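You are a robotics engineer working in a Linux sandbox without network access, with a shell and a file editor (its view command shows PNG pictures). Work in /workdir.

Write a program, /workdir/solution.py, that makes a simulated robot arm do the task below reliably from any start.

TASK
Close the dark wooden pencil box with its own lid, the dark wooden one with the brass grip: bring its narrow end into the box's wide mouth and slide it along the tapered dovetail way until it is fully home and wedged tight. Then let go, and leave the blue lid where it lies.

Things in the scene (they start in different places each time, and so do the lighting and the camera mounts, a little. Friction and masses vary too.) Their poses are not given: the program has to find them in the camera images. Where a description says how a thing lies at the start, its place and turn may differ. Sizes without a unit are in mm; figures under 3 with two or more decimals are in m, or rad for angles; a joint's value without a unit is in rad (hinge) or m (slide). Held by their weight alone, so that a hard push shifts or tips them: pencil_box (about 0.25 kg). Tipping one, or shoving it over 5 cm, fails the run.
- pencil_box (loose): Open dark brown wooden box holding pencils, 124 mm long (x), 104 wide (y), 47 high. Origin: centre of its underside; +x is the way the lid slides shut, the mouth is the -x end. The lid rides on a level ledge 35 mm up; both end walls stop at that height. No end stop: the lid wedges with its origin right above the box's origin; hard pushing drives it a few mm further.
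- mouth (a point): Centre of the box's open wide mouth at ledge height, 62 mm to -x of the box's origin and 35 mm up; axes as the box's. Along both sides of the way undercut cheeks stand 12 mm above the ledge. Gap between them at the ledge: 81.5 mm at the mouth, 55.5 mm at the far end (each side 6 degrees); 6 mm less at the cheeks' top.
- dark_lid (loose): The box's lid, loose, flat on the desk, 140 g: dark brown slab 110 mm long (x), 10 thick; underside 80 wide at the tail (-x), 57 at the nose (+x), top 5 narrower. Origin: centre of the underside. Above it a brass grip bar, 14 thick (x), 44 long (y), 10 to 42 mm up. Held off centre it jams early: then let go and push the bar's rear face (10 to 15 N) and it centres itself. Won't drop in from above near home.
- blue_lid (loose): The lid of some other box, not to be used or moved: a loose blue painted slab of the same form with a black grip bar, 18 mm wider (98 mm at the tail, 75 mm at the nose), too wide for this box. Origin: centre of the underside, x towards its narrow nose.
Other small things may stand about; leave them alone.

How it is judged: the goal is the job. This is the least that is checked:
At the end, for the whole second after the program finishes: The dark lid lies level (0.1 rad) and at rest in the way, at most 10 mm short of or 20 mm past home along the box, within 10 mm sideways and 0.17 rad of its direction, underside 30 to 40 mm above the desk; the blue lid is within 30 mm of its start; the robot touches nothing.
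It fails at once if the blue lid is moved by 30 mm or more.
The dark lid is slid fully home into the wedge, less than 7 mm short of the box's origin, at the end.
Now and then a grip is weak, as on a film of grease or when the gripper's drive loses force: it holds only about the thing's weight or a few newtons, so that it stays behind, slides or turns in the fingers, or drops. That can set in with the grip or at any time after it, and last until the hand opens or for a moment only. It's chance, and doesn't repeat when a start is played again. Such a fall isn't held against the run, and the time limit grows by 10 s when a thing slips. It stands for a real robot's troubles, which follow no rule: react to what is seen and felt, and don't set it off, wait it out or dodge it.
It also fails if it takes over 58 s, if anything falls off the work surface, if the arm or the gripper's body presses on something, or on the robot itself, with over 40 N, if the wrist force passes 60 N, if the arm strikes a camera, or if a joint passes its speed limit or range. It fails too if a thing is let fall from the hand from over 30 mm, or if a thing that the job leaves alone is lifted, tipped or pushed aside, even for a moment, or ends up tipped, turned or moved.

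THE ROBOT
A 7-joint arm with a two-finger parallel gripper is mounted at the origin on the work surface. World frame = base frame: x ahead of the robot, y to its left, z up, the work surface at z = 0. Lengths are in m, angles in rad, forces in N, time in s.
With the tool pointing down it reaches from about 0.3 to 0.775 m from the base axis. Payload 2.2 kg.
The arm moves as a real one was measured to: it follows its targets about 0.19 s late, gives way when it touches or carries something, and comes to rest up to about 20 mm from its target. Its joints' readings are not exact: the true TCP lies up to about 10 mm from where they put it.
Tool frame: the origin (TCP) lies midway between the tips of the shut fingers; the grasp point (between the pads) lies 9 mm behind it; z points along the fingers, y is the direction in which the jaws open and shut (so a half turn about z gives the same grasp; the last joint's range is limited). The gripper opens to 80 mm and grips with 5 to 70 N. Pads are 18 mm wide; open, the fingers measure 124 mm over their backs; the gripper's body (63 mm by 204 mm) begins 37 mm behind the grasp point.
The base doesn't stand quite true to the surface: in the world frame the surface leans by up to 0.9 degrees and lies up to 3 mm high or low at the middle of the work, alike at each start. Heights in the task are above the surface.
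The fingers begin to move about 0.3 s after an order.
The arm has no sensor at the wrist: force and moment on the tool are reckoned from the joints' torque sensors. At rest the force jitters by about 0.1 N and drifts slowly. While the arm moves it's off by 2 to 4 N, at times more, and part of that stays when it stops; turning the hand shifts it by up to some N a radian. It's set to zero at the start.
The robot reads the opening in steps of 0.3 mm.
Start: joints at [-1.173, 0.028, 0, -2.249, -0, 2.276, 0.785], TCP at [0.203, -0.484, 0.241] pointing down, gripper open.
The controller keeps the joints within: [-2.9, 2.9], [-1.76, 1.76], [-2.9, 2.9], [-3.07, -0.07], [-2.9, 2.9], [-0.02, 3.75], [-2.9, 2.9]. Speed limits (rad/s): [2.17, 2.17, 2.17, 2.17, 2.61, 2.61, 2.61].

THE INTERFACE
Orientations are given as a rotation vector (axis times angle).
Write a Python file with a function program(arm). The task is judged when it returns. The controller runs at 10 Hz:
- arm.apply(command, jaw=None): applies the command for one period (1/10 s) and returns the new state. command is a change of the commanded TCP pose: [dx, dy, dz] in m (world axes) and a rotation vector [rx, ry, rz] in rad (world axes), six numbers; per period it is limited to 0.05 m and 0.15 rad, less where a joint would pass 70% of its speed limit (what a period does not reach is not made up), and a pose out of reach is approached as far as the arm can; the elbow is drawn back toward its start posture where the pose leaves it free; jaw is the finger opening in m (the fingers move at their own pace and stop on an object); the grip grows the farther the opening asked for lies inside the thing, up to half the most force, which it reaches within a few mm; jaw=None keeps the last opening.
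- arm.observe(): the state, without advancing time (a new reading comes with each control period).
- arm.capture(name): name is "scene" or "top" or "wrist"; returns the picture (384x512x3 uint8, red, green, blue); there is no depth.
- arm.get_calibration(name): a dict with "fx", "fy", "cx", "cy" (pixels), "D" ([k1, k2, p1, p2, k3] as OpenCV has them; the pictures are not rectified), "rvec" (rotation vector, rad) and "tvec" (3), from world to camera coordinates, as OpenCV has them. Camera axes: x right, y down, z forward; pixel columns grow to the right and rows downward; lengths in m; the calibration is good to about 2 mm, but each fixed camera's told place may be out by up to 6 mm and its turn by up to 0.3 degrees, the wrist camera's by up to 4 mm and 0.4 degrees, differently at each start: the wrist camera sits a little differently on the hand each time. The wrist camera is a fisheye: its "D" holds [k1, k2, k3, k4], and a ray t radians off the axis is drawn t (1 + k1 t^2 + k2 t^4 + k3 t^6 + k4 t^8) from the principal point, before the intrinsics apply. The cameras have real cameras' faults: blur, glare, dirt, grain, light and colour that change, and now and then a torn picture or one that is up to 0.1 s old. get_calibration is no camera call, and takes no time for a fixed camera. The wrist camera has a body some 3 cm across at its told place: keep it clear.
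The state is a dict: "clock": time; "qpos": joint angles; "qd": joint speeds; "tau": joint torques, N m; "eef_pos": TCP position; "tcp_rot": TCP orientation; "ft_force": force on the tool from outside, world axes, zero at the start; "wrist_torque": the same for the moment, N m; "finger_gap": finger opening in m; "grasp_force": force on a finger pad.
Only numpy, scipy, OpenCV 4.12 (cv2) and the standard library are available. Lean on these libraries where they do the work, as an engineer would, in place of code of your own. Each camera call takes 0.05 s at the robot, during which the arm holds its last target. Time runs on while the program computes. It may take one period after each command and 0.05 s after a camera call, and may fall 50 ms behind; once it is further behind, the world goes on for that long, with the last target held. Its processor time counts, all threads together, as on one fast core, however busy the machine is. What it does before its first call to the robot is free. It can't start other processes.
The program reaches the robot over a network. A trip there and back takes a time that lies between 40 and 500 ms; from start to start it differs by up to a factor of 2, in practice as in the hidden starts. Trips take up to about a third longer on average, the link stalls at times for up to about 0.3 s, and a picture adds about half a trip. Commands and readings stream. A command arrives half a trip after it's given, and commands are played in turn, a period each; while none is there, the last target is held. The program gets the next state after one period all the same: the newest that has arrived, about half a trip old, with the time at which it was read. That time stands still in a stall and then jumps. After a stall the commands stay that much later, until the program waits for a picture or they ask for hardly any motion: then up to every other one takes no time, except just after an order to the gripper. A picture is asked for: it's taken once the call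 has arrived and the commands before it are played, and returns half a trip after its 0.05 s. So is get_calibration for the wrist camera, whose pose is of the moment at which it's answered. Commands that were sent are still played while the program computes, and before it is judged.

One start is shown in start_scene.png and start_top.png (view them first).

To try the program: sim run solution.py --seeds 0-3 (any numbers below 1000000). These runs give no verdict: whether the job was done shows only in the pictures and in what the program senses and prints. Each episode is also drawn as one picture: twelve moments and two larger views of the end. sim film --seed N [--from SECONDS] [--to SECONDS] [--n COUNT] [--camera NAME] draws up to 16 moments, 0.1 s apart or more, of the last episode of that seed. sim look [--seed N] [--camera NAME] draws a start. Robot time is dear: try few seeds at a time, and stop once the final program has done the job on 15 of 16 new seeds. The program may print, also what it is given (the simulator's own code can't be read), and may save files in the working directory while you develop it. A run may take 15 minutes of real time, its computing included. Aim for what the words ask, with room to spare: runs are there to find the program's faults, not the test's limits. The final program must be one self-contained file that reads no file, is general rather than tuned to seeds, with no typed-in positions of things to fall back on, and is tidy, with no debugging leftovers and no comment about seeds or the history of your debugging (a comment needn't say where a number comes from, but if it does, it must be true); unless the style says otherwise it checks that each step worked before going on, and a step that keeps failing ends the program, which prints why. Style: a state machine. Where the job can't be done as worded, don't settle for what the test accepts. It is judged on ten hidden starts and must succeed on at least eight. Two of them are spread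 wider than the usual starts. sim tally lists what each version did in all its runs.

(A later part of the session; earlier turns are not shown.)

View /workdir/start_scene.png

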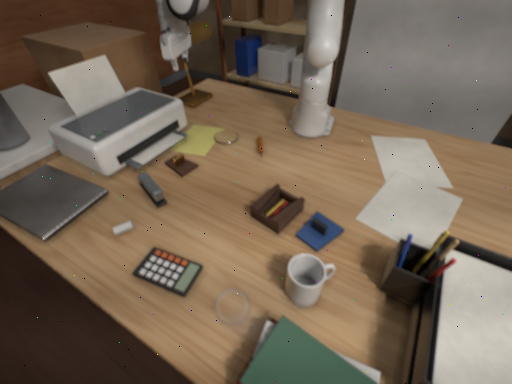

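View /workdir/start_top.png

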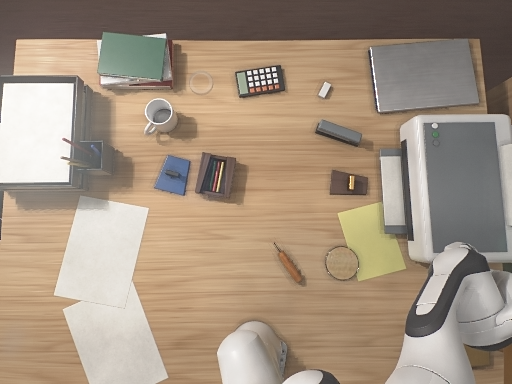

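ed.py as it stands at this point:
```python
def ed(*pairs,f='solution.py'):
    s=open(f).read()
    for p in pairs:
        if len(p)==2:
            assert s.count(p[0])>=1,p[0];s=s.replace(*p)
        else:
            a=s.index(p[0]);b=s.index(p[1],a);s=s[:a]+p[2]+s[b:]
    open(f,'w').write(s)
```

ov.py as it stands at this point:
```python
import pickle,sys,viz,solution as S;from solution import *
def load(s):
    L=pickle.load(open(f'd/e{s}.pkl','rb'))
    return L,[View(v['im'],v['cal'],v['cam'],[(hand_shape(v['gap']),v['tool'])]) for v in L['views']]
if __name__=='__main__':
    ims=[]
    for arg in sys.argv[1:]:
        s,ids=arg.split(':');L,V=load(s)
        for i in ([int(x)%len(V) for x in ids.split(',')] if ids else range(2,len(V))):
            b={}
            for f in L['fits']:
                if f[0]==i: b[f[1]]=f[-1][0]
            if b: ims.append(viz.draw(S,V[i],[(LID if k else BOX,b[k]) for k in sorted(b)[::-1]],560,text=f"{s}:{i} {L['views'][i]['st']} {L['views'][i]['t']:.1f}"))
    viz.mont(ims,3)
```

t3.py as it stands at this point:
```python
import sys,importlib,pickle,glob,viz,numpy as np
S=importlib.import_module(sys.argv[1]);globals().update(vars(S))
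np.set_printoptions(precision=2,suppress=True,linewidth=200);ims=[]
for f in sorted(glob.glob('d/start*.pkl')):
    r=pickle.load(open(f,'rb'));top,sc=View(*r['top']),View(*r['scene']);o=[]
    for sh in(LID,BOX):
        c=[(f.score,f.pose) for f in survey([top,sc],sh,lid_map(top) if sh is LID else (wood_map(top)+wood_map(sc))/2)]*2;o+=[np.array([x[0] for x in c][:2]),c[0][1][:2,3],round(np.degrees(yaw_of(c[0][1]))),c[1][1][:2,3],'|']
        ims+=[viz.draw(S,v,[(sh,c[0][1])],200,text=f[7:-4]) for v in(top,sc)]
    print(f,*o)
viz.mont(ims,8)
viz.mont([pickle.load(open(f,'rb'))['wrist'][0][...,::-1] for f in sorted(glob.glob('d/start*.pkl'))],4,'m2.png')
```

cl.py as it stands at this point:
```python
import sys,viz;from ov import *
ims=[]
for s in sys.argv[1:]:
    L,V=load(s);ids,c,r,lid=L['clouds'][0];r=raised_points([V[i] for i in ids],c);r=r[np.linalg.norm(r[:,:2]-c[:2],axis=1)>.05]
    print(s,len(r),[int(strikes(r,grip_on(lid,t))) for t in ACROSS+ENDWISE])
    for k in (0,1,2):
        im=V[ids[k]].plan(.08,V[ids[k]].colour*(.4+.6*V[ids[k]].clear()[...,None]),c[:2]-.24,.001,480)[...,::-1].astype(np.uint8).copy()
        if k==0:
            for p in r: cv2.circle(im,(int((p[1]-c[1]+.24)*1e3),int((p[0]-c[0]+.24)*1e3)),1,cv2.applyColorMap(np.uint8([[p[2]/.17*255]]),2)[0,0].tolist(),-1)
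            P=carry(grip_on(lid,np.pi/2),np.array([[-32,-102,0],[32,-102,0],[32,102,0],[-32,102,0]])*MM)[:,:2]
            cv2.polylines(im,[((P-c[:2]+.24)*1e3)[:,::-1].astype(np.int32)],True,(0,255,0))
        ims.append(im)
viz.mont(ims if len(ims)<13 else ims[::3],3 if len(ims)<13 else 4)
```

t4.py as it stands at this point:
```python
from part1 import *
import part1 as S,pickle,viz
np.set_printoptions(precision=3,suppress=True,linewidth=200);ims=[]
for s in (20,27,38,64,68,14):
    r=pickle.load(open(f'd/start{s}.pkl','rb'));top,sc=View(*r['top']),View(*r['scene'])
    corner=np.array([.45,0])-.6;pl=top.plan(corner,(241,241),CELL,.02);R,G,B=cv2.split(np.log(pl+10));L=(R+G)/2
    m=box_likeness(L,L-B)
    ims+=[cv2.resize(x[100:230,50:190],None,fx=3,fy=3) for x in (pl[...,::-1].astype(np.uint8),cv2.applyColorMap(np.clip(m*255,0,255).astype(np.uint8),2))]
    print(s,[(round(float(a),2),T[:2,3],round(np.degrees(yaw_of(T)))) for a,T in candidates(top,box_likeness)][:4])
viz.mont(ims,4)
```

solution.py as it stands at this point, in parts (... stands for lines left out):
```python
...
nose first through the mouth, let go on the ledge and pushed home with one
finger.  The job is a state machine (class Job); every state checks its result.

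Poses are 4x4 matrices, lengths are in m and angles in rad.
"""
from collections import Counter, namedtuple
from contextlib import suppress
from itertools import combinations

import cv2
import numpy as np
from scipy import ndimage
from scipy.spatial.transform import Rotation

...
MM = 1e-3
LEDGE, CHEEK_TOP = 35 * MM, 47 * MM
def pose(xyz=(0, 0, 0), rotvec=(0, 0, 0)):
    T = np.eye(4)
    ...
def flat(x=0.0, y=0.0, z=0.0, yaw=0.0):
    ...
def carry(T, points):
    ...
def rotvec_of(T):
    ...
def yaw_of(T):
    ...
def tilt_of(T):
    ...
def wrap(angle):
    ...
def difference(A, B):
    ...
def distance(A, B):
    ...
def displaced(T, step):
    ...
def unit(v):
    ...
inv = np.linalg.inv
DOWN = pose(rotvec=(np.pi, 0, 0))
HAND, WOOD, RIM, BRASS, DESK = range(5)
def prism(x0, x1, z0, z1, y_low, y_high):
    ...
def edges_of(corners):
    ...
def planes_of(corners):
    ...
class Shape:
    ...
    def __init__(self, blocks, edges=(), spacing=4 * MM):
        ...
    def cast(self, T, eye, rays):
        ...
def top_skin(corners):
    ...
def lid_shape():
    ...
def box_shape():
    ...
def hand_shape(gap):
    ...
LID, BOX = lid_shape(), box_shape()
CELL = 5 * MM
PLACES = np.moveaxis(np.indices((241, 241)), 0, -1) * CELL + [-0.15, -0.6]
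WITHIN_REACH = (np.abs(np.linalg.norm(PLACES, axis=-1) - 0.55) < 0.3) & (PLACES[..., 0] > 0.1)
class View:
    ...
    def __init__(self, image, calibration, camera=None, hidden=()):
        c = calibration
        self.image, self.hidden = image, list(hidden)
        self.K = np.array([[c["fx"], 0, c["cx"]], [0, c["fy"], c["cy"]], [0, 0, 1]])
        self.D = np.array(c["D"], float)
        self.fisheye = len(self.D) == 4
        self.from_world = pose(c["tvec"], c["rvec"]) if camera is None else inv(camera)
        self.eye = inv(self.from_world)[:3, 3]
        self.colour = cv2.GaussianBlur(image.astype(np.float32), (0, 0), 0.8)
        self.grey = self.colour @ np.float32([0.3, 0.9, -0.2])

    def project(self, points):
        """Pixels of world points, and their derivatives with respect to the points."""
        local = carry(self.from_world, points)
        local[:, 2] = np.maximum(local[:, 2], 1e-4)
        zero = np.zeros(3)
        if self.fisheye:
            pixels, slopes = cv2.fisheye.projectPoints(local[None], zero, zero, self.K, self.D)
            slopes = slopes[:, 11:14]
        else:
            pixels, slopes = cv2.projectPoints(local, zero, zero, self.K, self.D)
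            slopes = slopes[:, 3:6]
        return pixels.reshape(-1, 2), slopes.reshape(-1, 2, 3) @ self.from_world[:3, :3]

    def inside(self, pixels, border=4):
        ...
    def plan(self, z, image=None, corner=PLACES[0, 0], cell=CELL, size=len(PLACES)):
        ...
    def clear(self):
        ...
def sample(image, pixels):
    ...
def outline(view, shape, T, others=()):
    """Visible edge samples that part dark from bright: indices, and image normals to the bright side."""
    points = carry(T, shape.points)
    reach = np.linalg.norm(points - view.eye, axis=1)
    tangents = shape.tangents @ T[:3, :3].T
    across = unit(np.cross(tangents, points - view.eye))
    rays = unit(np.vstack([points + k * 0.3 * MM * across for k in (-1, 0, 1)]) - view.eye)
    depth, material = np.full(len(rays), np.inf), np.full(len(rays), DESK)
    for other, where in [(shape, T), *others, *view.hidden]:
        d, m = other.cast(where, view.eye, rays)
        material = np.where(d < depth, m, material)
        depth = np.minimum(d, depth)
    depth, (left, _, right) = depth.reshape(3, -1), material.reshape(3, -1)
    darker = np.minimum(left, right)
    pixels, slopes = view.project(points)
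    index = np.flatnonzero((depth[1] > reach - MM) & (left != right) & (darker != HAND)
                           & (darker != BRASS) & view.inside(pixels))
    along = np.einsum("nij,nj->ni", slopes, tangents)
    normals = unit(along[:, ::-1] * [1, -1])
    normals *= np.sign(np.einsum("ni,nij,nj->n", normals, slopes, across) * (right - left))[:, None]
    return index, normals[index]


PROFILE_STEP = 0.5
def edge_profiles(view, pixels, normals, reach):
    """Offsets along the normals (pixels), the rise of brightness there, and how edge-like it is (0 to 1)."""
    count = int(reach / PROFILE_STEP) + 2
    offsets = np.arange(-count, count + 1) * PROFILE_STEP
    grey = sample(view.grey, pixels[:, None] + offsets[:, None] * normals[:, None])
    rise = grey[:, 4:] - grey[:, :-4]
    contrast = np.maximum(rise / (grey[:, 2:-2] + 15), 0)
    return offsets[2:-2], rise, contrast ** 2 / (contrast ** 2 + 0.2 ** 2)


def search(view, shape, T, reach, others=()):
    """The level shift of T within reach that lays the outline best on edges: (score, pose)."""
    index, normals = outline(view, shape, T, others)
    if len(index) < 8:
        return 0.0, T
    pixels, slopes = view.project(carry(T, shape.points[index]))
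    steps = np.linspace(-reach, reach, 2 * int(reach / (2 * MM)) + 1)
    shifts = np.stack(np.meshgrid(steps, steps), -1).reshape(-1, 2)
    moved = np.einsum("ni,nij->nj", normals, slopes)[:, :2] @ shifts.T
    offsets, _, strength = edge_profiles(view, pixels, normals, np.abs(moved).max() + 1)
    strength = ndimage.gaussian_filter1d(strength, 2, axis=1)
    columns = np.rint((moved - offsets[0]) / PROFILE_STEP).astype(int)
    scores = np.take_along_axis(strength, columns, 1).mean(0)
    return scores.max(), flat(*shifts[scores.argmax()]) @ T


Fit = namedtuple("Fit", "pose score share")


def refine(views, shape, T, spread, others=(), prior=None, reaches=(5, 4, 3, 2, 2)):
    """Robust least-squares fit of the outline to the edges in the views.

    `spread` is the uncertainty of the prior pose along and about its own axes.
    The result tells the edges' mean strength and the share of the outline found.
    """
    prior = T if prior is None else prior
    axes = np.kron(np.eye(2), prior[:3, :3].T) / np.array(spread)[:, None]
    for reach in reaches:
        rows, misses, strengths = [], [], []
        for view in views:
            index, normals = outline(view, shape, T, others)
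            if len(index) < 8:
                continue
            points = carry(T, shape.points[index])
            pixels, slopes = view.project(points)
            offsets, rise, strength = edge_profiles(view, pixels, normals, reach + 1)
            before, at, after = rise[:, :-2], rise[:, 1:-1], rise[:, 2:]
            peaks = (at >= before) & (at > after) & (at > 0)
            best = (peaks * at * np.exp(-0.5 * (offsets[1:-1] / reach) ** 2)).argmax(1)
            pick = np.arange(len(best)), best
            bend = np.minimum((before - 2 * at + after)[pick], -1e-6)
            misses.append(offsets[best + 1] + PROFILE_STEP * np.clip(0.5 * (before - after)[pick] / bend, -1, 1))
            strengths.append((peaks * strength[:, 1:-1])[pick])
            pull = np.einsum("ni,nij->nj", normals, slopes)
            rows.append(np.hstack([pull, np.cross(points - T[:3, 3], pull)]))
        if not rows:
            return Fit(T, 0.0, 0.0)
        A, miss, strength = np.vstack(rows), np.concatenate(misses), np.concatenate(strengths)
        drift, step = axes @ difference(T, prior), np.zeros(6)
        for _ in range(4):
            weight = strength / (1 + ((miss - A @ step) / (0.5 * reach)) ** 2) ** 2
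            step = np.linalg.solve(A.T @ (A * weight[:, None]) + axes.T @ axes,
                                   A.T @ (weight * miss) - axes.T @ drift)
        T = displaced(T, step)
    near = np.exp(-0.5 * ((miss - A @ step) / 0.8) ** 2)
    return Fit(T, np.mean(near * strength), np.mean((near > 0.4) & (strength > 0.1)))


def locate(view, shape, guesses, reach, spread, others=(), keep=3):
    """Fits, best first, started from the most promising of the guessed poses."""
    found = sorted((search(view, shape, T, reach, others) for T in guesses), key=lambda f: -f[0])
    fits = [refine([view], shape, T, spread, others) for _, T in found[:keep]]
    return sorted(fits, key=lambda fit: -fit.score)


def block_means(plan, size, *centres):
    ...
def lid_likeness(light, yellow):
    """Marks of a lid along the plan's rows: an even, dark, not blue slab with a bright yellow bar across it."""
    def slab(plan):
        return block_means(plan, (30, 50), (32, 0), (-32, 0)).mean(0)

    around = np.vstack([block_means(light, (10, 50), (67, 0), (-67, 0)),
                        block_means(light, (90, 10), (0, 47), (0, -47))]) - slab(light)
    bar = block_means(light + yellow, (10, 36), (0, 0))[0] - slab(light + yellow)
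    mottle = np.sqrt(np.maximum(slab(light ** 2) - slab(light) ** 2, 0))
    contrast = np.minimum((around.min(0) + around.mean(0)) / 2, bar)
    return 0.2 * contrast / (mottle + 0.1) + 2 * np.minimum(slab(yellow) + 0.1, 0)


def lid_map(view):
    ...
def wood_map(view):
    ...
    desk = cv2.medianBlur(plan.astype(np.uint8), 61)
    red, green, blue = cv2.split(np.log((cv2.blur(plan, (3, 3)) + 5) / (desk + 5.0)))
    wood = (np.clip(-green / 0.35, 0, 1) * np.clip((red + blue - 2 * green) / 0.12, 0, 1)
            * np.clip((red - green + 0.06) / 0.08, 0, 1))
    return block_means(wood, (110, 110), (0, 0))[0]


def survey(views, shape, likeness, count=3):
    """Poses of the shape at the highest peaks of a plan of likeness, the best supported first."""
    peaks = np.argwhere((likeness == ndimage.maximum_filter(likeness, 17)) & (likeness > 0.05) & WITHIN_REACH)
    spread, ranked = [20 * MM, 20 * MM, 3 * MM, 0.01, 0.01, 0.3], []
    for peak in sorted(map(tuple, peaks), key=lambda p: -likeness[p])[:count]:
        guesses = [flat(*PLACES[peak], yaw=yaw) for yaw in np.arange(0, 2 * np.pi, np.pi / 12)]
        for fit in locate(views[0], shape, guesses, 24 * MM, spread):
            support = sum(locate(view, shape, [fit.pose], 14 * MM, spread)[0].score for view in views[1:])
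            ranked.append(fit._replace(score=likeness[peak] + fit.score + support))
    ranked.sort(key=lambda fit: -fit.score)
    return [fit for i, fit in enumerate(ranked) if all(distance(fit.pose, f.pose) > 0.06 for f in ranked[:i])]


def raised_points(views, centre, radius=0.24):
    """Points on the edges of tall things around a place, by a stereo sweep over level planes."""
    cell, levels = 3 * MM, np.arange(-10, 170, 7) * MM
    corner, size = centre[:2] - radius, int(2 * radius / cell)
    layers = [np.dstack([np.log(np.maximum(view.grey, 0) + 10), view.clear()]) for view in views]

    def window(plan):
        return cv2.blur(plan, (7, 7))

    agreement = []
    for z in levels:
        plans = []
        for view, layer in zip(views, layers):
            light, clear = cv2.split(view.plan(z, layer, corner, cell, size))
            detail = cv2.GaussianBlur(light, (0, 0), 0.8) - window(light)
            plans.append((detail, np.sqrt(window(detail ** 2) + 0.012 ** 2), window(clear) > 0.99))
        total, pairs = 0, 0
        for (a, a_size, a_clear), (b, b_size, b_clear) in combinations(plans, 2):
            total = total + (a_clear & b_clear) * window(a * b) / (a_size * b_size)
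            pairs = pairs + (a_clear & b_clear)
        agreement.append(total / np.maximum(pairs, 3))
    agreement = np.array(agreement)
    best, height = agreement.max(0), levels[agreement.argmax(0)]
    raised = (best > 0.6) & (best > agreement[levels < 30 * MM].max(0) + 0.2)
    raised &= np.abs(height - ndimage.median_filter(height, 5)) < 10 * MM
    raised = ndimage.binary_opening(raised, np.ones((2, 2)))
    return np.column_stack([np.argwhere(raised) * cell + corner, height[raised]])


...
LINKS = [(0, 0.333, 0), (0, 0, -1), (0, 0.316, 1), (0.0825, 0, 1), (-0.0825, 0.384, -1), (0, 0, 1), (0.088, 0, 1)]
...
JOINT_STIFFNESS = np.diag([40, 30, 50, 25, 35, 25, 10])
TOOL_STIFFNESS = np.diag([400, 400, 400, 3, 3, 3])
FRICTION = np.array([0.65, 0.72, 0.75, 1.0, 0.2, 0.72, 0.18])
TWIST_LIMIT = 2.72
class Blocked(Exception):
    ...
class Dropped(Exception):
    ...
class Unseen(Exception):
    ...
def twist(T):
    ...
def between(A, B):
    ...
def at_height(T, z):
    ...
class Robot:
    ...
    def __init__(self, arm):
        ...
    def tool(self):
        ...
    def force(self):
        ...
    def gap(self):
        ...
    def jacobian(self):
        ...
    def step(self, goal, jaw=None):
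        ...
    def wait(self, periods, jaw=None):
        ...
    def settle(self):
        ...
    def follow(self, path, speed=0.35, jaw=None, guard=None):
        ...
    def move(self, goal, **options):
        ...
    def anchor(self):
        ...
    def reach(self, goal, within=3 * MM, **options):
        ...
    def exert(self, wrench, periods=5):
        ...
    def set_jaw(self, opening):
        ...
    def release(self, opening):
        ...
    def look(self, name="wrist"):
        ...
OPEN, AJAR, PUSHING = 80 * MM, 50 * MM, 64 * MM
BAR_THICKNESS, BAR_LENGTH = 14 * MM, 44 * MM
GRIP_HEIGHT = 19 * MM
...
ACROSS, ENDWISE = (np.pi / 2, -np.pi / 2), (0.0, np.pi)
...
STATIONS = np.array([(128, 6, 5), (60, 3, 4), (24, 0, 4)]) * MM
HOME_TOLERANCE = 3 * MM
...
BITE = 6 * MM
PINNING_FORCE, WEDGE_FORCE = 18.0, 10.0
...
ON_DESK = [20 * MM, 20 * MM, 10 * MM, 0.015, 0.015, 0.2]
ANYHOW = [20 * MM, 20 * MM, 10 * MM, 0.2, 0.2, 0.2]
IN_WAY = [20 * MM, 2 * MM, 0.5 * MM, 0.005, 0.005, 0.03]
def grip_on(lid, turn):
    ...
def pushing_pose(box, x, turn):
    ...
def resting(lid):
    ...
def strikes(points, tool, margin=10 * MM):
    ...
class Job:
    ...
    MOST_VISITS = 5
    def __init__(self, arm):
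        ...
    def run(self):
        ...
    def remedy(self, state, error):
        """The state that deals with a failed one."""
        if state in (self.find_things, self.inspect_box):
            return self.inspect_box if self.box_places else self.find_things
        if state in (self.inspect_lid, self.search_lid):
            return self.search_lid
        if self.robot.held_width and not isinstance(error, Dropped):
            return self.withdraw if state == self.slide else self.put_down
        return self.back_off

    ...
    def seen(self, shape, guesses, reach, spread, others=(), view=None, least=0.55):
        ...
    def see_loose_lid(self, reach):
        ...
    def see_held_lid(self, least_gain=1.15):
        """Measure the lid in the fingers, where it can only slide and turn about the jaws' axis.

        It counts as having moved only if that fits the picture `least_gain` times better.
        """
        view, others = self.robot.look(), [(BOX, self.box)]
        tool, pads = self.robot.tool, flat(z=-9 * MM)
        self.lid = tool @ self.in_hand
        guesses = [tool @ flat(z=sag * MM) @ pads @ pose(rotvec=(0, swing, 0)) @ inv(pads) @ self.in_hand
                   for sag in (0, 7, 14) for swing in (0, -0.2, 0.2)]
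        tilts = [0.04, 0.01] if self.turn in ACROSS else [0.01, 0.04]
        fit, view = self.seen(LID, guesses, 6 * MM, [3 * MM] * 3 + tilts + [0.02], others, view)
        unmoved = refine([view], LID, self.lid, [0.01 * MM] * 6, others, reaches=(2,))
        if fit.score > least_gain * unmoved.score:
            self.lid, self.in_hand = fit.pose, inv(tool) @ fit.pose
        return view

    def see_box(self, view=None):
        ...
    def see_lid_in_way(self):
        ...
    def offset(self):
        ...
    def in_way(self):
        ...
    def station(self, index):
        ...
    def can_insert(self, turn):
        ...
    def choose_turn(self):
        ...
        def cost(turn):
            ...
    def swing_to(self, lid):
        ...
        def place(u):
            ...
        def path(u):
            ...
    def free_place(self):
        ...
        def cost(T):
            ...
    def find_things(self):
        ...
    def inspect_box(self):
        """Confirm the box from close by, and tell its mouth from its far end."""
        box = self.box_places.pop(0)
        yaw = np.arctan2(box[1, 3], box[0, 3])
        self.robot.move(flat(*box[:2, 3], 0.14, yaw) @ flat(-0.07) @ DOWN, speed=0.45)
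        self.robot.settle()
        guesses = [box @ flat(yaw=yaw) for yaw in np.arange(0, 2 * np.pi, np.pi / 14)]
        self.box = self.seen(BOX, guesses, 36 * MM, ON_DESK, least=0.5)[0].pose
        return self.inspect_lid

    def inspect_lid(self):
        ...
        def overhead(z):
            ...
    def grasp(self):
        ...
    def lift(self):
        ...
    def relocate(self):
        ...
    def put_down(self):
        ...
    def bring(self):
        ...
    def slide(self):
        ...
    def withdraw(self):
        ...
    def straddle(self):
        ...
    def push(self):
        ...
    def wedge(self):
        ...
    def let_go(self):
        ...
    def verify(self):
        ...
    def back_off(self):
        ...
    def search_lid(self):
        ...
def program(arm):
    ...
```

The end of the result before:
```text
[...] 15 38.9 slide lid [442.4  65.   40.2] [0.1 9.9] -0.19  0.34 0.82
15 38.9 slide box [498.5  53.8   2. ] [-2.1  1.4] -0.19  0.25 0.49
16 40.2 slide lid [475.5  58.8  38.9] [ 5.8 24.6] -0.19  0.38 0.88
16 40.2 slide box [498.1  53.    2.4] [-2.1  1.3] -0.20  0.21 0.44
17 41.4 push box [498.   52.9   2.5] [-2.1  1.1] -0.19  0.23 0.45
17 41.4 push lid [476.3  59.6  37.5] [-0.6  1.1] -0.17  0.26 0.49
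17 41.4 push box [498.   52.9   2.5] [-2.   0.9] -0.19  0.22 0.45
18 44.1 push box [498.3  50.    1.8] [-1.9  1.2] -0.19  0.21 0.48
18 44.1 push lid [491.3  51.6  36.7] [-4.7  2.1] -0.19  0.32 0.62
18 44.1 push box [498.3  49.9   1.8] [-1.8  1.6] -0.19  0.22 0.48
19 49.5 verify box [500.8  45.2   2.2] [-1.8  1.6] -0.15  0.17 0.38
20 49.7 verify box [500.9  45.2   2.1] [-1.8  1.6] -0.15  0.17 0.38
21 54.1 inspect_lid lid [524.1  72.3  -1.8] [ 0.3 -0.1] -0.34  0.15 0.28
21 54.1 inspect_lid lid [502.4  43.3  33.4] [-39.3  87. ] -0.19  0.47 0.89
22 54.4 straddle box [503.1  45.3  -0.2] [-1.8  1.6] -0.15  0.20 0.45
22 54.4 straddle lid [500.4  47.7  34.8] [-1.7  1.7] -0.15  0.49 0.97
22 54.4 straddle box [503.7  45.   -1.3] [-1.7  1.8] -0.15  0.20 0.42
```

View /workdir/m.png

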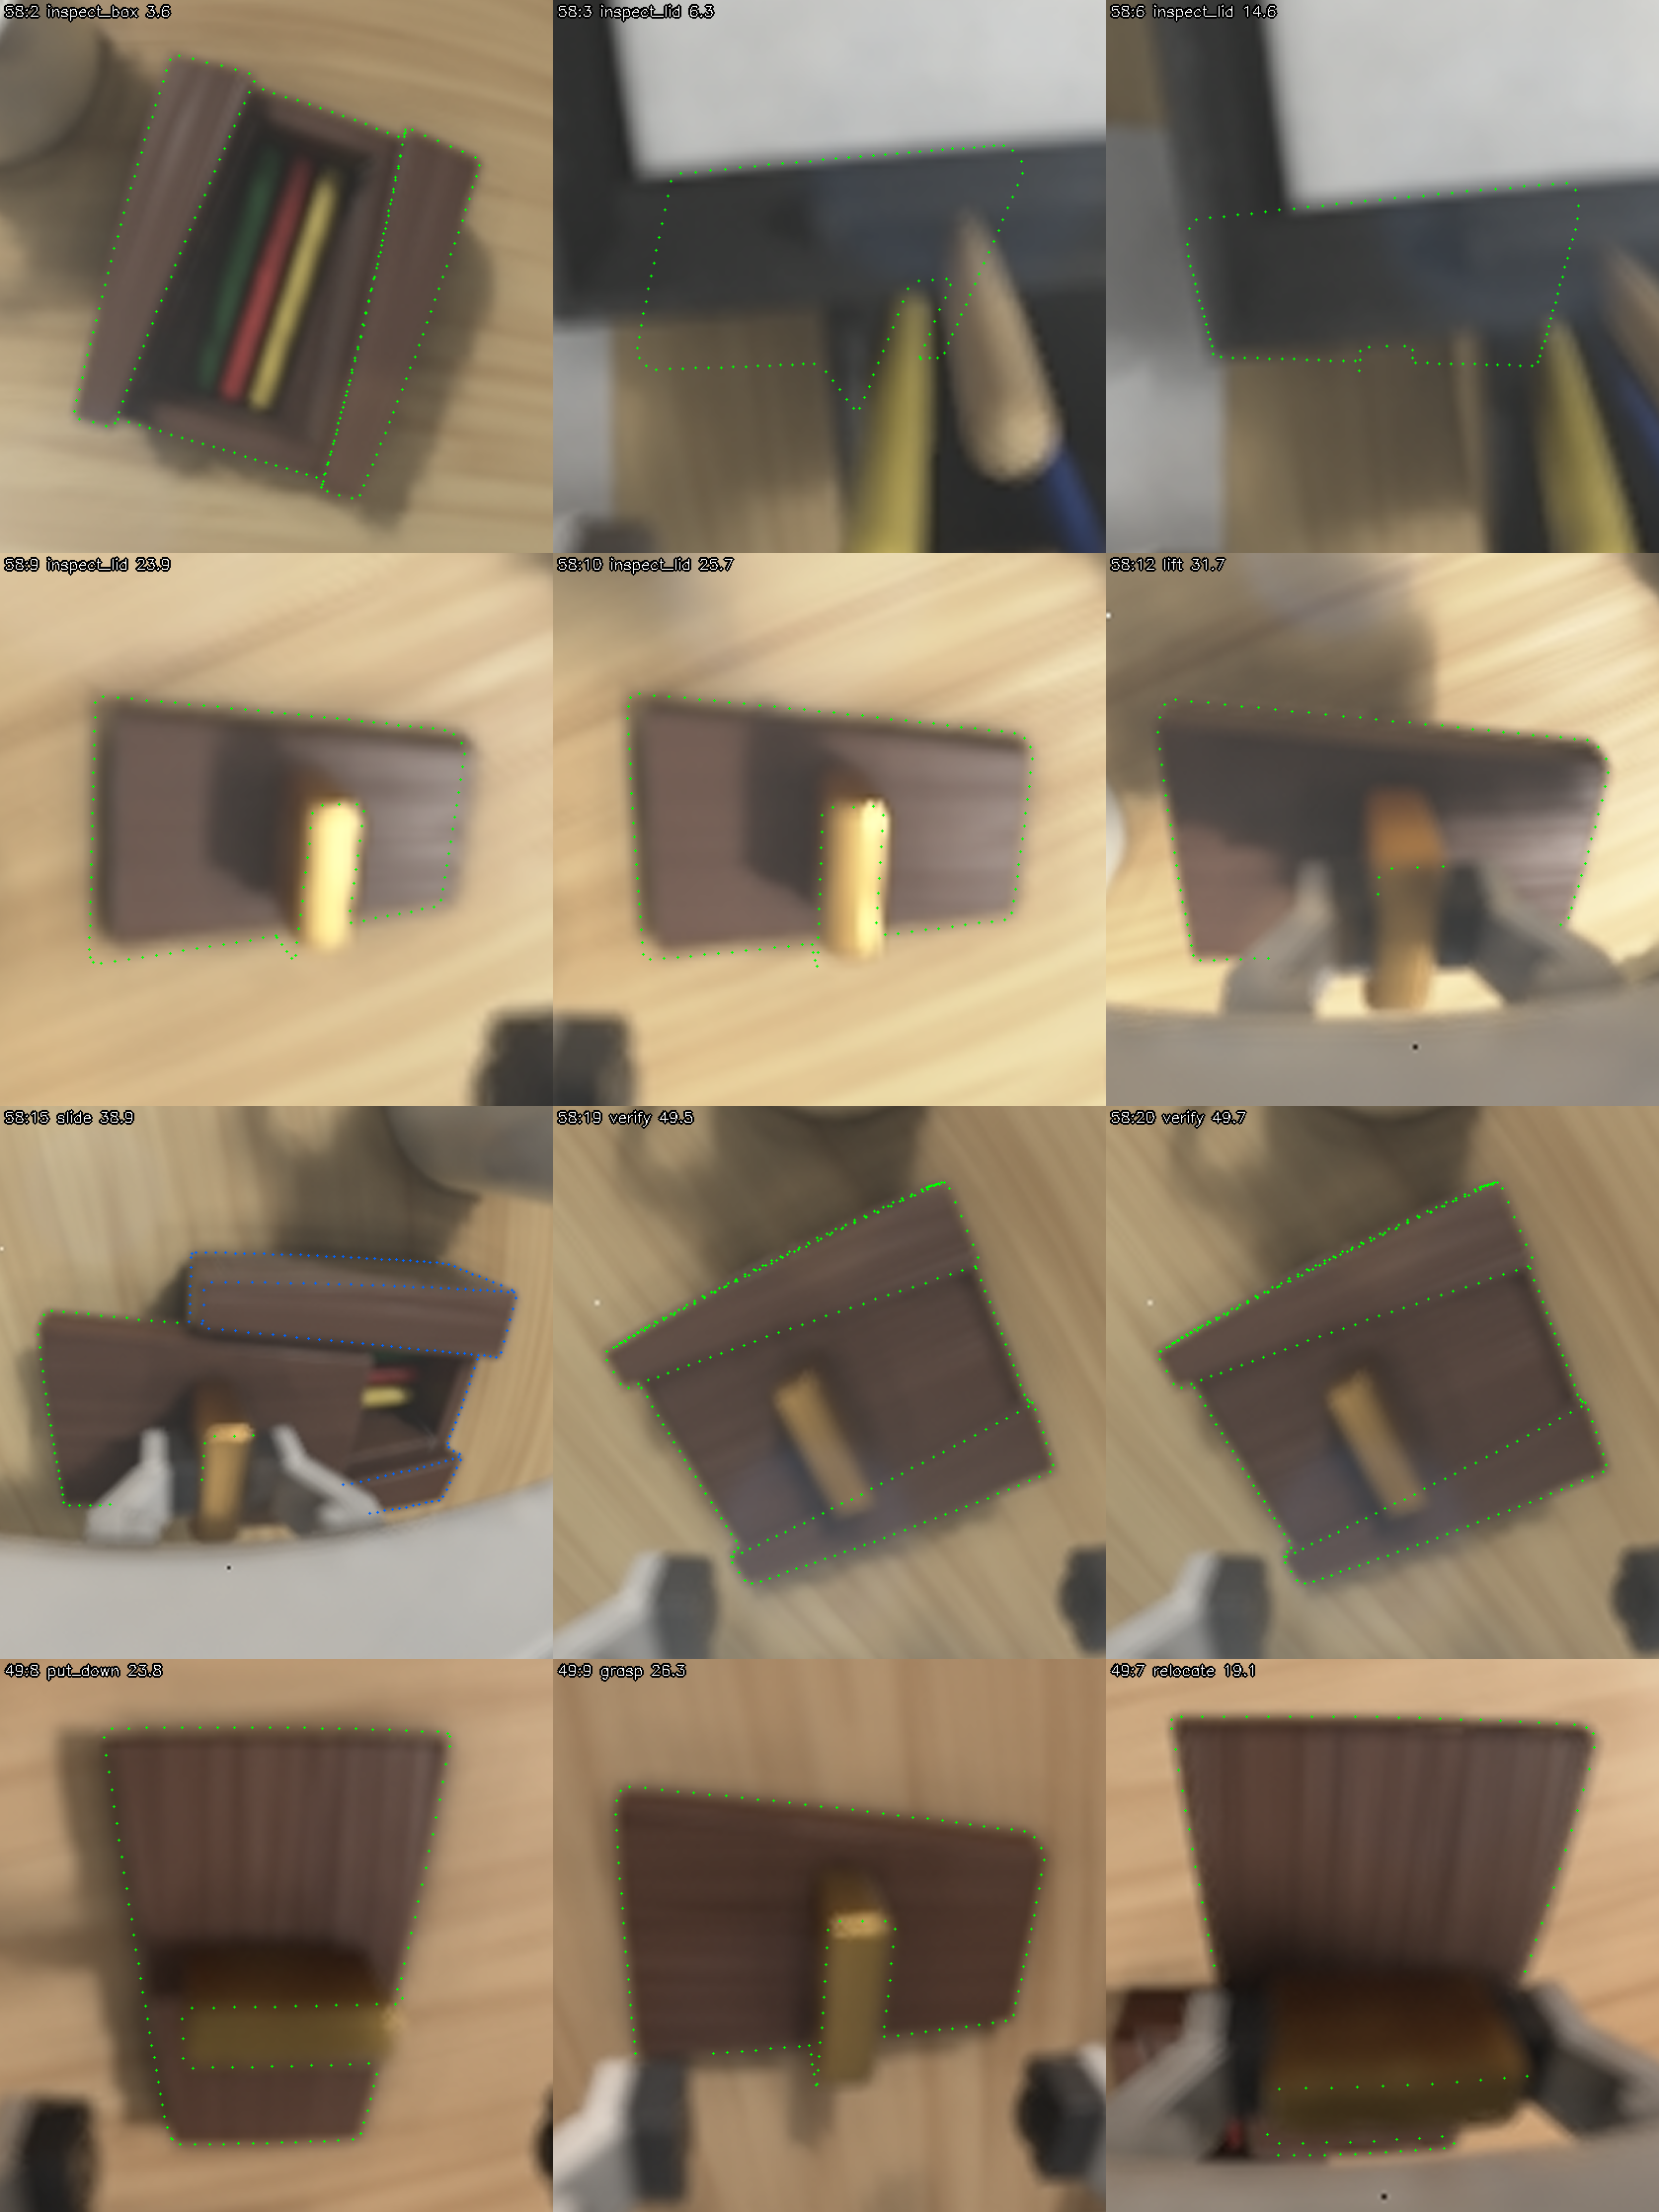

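```bash
cd /workdir; python3 - <<'E'
from ed import ed
ed(('''    """Visible edge samples that part dark from bright: indices, and image normals to the bright side."""''','''    """The visible edge samples that part dark from bright.

    Returns their indices, their image normals toward the bright side, and which are more than a crease in wood.
    """'''),
('return index, normals[index]','return index, normals[index], np.maximum(left, right)[index] > RIM'),
('''    index, normals = outline(view, shape, T, others)
    if''','''    index, normals, _ = outline(view, shape, T, others)
    if'''),
('def refine(','def locate','''def refine(view, shape, T, spread, others=(), reaches=(5, 4, 3, 2, 2)):
    """Robust least-squares fit of the outline to the picture's edges.

    `spread` is the uncertainty of the starting pose along and about its own axes.
    The result tells the edges' mean strength and the share of the bold ones that was found.
    """
    start = T
    prior = np.kron(np.eye(2), T[:3, :3].T) / np.array(spread)[:, None]
    for reach in reaches:
        index, normals, bold = outline(view, shape, T, others)
        if bold.sum() < 8:
            return Fit(T, 0.0, 0.0)
        points = carry(T, shape.points[index])
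        pixels, slopes = view.project(points)
        offsets, rise, strength = edge_profiles(view, pixels, normals, reach + 1)
        before, at, after = rise[:, :-2], rise[:, 1:-1], rise[:, 2:]
        peaks = (at >= before) & (at > after) & (at > 0)
        best = (peaks * at * np.exp(-0.5 * (offsets[1:-1] / reach) ** 2)).argmax(1)
        pick = np.arange(len(best)), best
        bend = np.minimum((before - 2 * at + after)[pick], -1e-9)
        miss = offsets[best + 1] + PROFILE_STEP * np.clip(0.5 * (before - after)[pick] / bend, -1, 1)
        strength = (peaks * strength[:, 1:-1])[pick]
        pull = np.einsum("ni,nij->nj", normals, slopes)
        A = np.hstack([pull, np.cross(points - T[:3, 3], pull)])
        drift, step = prior @ difference(T, start), np.zeros(6)
        for _ in range(4):
            weight = strength / (1 + ((miss - A @ step) / (0.5 * reach)) ** 2) ** 2
            step = np.linalg.solve(A.T @ (A * weight[:, None]) + prior.T @ prior,
                                   A.T @ (weight * miss) - prior.T @ drift)
        T = displaced(T, step)
    near = np.exp(-0.5 * ((miss - A @ step) / 0.8) ** 2)
    return Fit(T, np.mean(near * strength), np.mean(((near > 0.3) & (strength > 0.06))[bold]))


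'''),
('refine([view]','refine(view'),
('''        self.grey = self.colour @ np.float32([0.3, 0.9, -0.2])''','''        # Log brightness, with a colour term that tells the purplish wood from a shadow on the desk.
        red, green, blue = cv2.split(np.log(self.colour + PAR[0]))
        self.grey = green + PAR[1] * (green - PAR[2] * red - (1 - PAR[2]) * blue)'''),
('''    contrast = np.maximum(rise / (grey[:, 2:-2] + 15), 0)
    return offsets[2:-2], rise, contrast ** 2 / (contrast ** 2 + 0.2 ** 2)''','''    return offsets[2:-2], rise, np.maximum(rise, 0) ** 2 / (rise ** 2 + 0.2 ** 2)'''),
('np.log(np.maximum(view.grey, 0) + 10)','np.log(view.colour[..., 1:].mean(2) + 10)'),
('MM = 1e-3\n','MM = 1e-3\nPAR = [30, 1.5, 0.5]\n'))
ed(('idx,n=S','idx,n,_=S'),f='viz.py')
E
cat > t5.py <<'E'
from ov import *
np.set_printoptions(precision=1,suppress=True,linewidth=220,formatter={'float':lambda x:'%5.1f'%x})
for par in ([150,0,0],[30,0,0],[30,1.5,.5],[30,3,.5],[30,1.5,.2],[80,3,.4],[30,5,.4]):
    S.PAR[:]=par;print(par)
    for s in (0,22,58,49):
        L,V=load(s);zl=[];zb=[];zh=[];seen=set();sh=[]
        for i,isl,g,re,sp,ot,(T,sc,_) in L['fits']:
            st=L['views'][i]['st']
            if (i,isl) in seen or (s==58 and i in(3,6)) or (isl and st not in('inspect_lid','grasp','lift')) or i>20: continue
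            seen.add((i,isl));f=locate(V[i],LID if isl else BOX,g,re,sp,[(BOX if isl else LID,o) for o in ot])[0];sh.append(f.share)
            if st=='lift': zh.append((inv(L['views'][i]['tool'])@f.pose)[2,3]*1e3)
            else: (zl if isl else zb).append(f.pose[2,3]*1e3)
        zg=[x[3]['eef_pos'][2]*1e3 for x in L['steps'] if x[4]=='lift'][0]
        print('  ',s,'lid',np.array(zl),'from hand %.1f'%(zg-zh[0]),'box',np.array(zb),'share %.2f %.2f'%(min(sh),np.mean(sh)))
S.PAR[:]=[30,1.5,.5]
L,V=load(58)
for i in (0,4,7):
    m=lid_map(V[i]);pk=np.argwhere((m==ndimage.maximum_filter(m,17))&(m>.05)&WITHIN_REACH);print([(round(float(m[tuple(p)]),2),PLACES[tuple(p)]*1e3) for p in sorted(pk,key=lambda p:-m[tuple(p)])[:5]])
E
python3 t5.py
```

```text
[150, 0, 0]
   0 lid [ -1.5  -2.1  -1.4] from hand -0.0 box [  3.8   3.9   3.8   5.0   4.9   4.7   3.3   2.8   2.9   3.0   3.1   3.0   2.9] share 0.76 0.90
   22 lid [  3.6   2.7   4.4] from hand 5.8 box [ -1.4  -2.3  -3.1  -2.4  -1.5  -1.4  -1.9  -2.4] share 0.49 0.71
   58 lid [  5.5   6.1  12.4] from hand 7.2 box [  2.0   1.3   1.3   1.5   2.1   2.1   1.5   1.5   1.6] share 0.15 0.63
   49 lid [ -5.6  -4.9  -1.4   0.1] from hand -1.5 box [ -0.1] share 0.59 0.78
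[30, 0, 0]
   0 lid [ -2.8  -2.8  -1.9] from hand -0.4 box [  3.7   3.3   3.3   4.7   4.6   4.5   2.6   2.4   2.4   2.5   2.8   2.5   2.4] share 0.79 0.91
   22 lid [  6.0   2.2   4.2] from hand 5.8 box [ -1.9  -3.9  -3.9  -1.9  -1.9  -1.8  -3.3  -3.2] share 0.68 0.86
   58 lid [ 20.6  15.7  12.4] from hand 7.0 box [  1.4   0.5   0.6   1.3   1.7   1.8   1.1   1.1   1.0] share 0.27 0.68
   49 lid [ -6.4  -6.3  -4.8  -0.6] from hand -2.0 box [ -0.7] share 0.71 0.80
[30, 1.5, 0.5]
   0 lid [ -3.4  -3.3  -2.2] from hand -0.4 box [  4.0   3.6   3.6   4.7   4.7   4.5   3.0   2.7   2.7   2.7   2.9   2.8   2.5] share 0.84 0.93
   22 lid [  5.1   1.5   4.0] from hand 5.8 box [ -2.0  -3.2  -3.7  -2.1  -1.9  -1.9  -3.2  -3.4] share 0.72 0.89
   58 lid [ 19.7  14.6  12.1] from hand 7.0 box [  1.8   0.6   1.5   1.2   1.7   1.6   1.0   0.8   0.9] share 0.30 0.72
   49 lid [ -7.2  -7.1  -4.8  -1.0] from hand -2.1 box [ -1.0] share 0.70 0.80
[30, 3, 0.5]
   0 lid [ -3.9  -3.7  -2.5] from hand -0.5 box [  4.1   3.9   4.1   4.6   4.8   4.6   3.3   2.9   2.9   2.8   3.0   3.0   2.8] share 0.87 0.95
   22 lid [  4.3   0.7   3.9] from hand 5.8 box [ -2.2  -2.9  -3.4  -2.3  -1.9  -2.0  -3.1  -3.6] share 0.78 0.91
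   58 lid [ 18.8   5.8  11.6] from hand 6.9 box [  1.4   0.8   1.1   1.1   1.7   1.5   0.9   0.6   0.6] share 0.32 0.73
   49 lid [ -7.8  -7.6  -5.0  -1.3] from hand -2.2 box [ -1.4] share 0.70 0.82
[30, 1.5, 0.2]
   0 lid [ -3.8  -3.5  -2.3] from hand -0.6 box [  3.7   3.8   3.8   4.7   4.8   4.6   3.0   2.6   2.5   2.6   2.8   2.6   2.3] share 0.85 0.94
   22 lid [  5.1   1.3   4.2] from hand 5.7 box [ -2.1  -2.9  -3.4  -2.1  -1.8  -1.8  -2.9  -3.3] share 0.75 0.91
   58 lid [ 19.1  14.2  11.8] from hand 6.8 box [  1.7   0.4   1.0   1.1   1.8   1.6   1.1   0.9   0.9] share 0.32 0.72
   49 lid [ -6.8  -7.1  -4.6  -1.0] from hand -2.1 box [ -1.2] share 0.70 0.82
[80, 3, 0.4]
   0 lid [ -2.8  -3.0  -2.1] from hand -0.3 box [  4.1   4.2   4.3   5.0   5.1   4.8   3.7   3.1   3.1   3.2   3.2   3.3   3.1] share 0.84 0.94
   22 lid [  4.3   1.4   4.1] from hand 6.0 box [ -1.8  -2.4  -2.7  -2.1  -1.6  -1.8  -2.4  -3.0] share 0.83 0.91
   58 lid [  4.7   4.6  11.7] from hand 7.1 box [  1.8   1.1   1.3   1.3   1.9   1.8   1.2   1.1   1.0] share 0.30 0.72
   49 lid [ -6.5  -6.5  -4.4  -0.8] from hand -1.9 box [ -0.9] share 0.71 0.82
[30, 5, 0.4]
   0 lid [ -4.7  -4.3  -2.7] from hand -0.7 box [  3.7   4.2   4.2   4.8   5.0   4.7   3.6   3.0   3.0   2.9   3.0   3.1   2.9] share 0.86 0.95
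   22 lid [  3.8  -0.5   4.0] from hand 5.6 box [ -2.5  -2.9  -3.0  -2.5  -1.8  -2.0  -3.3  -3.8] share 0.84 0.93
   58 lid [ 17.3   3.8  10.8] from hand 6.6 box [ -0.7   0.8   0.7   0.9   1.7   1.4   0.9   0.5   0.4] share 0.40 0.75
   49 lid [ -8.6  -8.5  -4.7  -1.6] from hand -2.2 box [ -1.9] share 0.72 0.83
[(0.22, array([535.0, 500.0])), (0.18, array([460.0, 600.0])), (0.16, array([300.0, 585.0])), (0.16, array([520.0,  35.0])), (0.16, array([600.0, 305.0]))]
[(0.21, array([545.0, 515.0])), (0.16, array([520.0,  35.0])), (0.16, array([300.0, 585.0])), (0.16, array([600.0, 305.0])), (0.15, array([455.0,  50.0]))]
[(0.21, array([545.0, 515.0])), (0.16, array([600.0, 305.0])), (0.16, array([520.0,  35.0])), (0.16, array([300.0, 585.0])), (0.15, array([455.0,  50.0]))]
```

```bash
cd /workdir; python3 - <<'E'
from ed import ed
ed(('PAR = [30, 1.5, 0.5]\n',''),('self.colour + PAR[0]','self.colour + 80'),
('PAR[1] * (green - PAR[2] * red - (1 - PAR[2]) * blue)','3 * (green - 0.4 * red - 0.6 * blue)'),
('(rise ** 2 + 0.2 ** 2)','(rise ** 2 + 0.15 ** 2)'),
('likeness, count=3','likeness, count=6'),
('0.2 * contrast / (mottle + 0.1)','0.3 * contrast / (mottle + 0.25)'),
('''    def project(self''','''    def shifted(self, shift):
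        """The same picture with its camera moved."""
        view = copy(self)
        view.eye, view.from_world = self.eye + shift, self.from_world @ pose(-shift)
        return view

    def project(self'''),
('from itertools','from copy import copy\nfrom itertools'),
('def raised_points','''def registered(top, lid):
    """The top view, moved so that it shows the lid where the wrist camera does."""
    fit = locate(top, LID, [lid], 20 * MM, [10 * MM, 10 * MM] + [1e-5] * 4)[0]
    return top.shifted(lid[:3, 3] - fit.pose[:3, 3]) if fit.share > 0.6 else top


def raised_points'''))
ed(('raised_points([V[i] for i in ids],c)','raised_points([registered(V[ids[0]],lid)]+[V[i] for i in ids[1:]],c)'),('for k in (0,1,2)','for k in (0,)'),('viz.mont(ims if len(ims)<13 else ims[::3],3 if len(ims)<13 else 4)','viz.mont(ims,4)'),('im=V[ids[k]].plan(','im=registered(V[ids[k]],lid).plan('),f='cl.py')
E
python3 t3.py solution | cut -c1-120; python3 cl.py 0 22 58 49; python3 - <<'E'
from ov import *
L,V=load(58)
for i in (0,4,7): print([(round(float(f.score),2),f.pose[:2,3].round(2)) for f in survey(V[i:i+2],LID,lid_map(V[i]))][:2])
for i,isl,g,re,sp,ot,(T,sc,sh) in L['fits']:
    f=locate(V[i],LID if isl else BOX,g,re,sp,[(BOX if isl else LID,o) for o in ot])[0];print(i,isl,'%.2f %.2f'%(f.score,f.share),end='; ')
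E
```

View /workdir/m.png

```text
d/start14.pkl [1.62 0.88] [0.44 0.31] -98 [0.74 0.05] | [1.14 0.77] [0.72 0.03] -76 [0.43 0.32] |
d/start19.pkl [1.95 0.72] [0.47 0.31] -10 [0.67 0.16] | [1.46 0.85] [0.69 0.15] -18 [0.48 0.29] |
d/start20.pkl [1.56 0.8 ] [0.51 0.26] 135 [0.53 0.52] | [1.42 0.71] [0.52 0.05] 1 [0.5  0.26] |
d/start27.pkl [1.73 0.73] [ 0.37 -0.23] -102 [0.54 0.52] | [1.43 0.84] [ 0.64 -0.15] -8 [ 0.36 -0.23] |
d/start28.pkl [1.75 0.74] [ 0.44 -0.3 ] 13 [ 0.64 -0.03] | [1.45 0.84] [ 0.67 -0.03] -18 [ 0.44 -0.29] |
d/start33.pkl [1.77 0.76] [ 0.46 -0.19] 83 [0.54 0.53] | [1.49 0.79] [0.69 0.07] -10 [ 0.46 -0.18] |
d/start36.pkl [1.71 0.87] [ 0.56 -0.31] -7 [ 0.49 -0.1 ] | [1.64 0.9 ] [ 0.52 -0.1 ] -4 [ 0.57 -0.3 ] |
d/start38.pkl [1.88 0.72] [0.41 0.23] 155 [0.54 0.53] | [1.16 0.87] [ 0.69 -0.04] 5 [0.4  0.22] |
d/start39.pkl [1.86 0.92] [0.37 0.28] 159 [0.64 0.06] | [1.61 0.82] [0.6  0.07] -8 [0.36 0.27] |
d/start4.pkl [1.42 0.76] [ 0.6  -0.24] 45 [ 0.59 -0.07] | [1.52 0.58] [ 0.62 -0.07] -17 [ 0.59 -0.23] |
d/start43.pkl [1.44 0.71] [ 0.46 -0.23] -152 [0.53 0.53] | [1.43 0.72] [ 0.58 -0.06] 13 [ 0.44 -0.23] |
d/start48.pkl [1.58 0.77] [0.44 0.35] 158 [ 0.67 -0.02] | [1.37 0.78] [ 0.7  -0.01] 7 [0.48 0.36] |
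d/start49.pkl [1.36 0.8 ] [ 0.51 -0.36] -99 [ 0.5  -0.09] | [1.75 0.75] [ 0.53 -0.08] -13 [ 0.85 -0.04] |
d/start53.pkl [1.5  0.94] [0.5  0.14] 117 [0.65 0.02] | [1.14 0.78] [0.61 0.02] 17 [0.49 0.14] |
d/start58.pkl [1.62 0.82] [0.6 0.3] 68 [0.5  0.02] | [1.65 0.88] [0.49 0.05] -11 [0.6  0.31] |
d/start62.pkl [1.45 0.66] [0.58 0.32] 66 [ 0.5  -0.04] | [1.51 0.78] [ 0.51 -0.05] -8 [0.58 0.32] |
d/start64.pkl [1.51 0.71] [0.61 0.2 ] -96 [0.54 0.53] | [1.4  0.89] [ 0.71 -0.08] -7 [0.59 0.2 ] |
d/start68.pkl [1.68 0.87] [ 0.55 -0.33] 2 [0.55 0.53] | [1.22 0.76] [0.62 0.05] 5 [ 0.53 -0.35] |
d/start69.pkl [1.54 0.88] [ 0.43 -0.23] 13 [0.64 0.08] | [1.44 0.72] [0.61 0.08] 10 [ 0.42 -0.22] |
d/start71.pkl [1.62 0.89] [0.37 0.28] 32 [0.74 0.1 ] | [1.61 0.79] [0.7 0.1] 5 [0.37 0.28] |
0 28 [0, 0, 0, 0]
22 1827 [85, 0, 135, 135]
58 1111 [3, 3, 0, 0]
49 1213 [63, 63, 0, 0]
[(1.62, array([0.6, 0.3])), (0.81, array([0.5 , 0.02]))]
[(1.62, array([0.6, 0.3])), (0.81, array([0.5 , 0.02]))]
[(1.62, array([0.6, 0.3])), (0.81, array([0.5 , 0.02]))]
2 False 0.19 0.32; 3 True 0.21 0.38; 3 True 0.29 0.39; 6 True 0.10 0.27; 6 True 0.29 0.59; 9 True 0.48 0.74; 9 True 0.56 0.83; 10 True 0.55 0.80; 11 True 0.39 0.70; 12 True 0.51 0.89; 13 True 0.49 0.85; 13 False 0.31 0.73; 14 True 0.47 0.85; 14 False 0.30 0.69; 15 True 0.46 0.83; 15 False 0.25 0.66; 16 True 0.48 0.86; 16 False 0.24 0.68; 17 False 0.25 0.74; 17 True 0.34 0.71; 17 False 0.25 0.74; 18 False 0.27 0.77; 18 True 0.38 0.81; 18 False 0.27 0.77; 19 False 0.22 0.85; 20 False 0.22 0.85; 21 True 0.54 0.89; 21 True 0.54 1.00; 22 False 0.24 0.78; 22 True 0.62 1.00; 22 False 0.24 0.80;
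```

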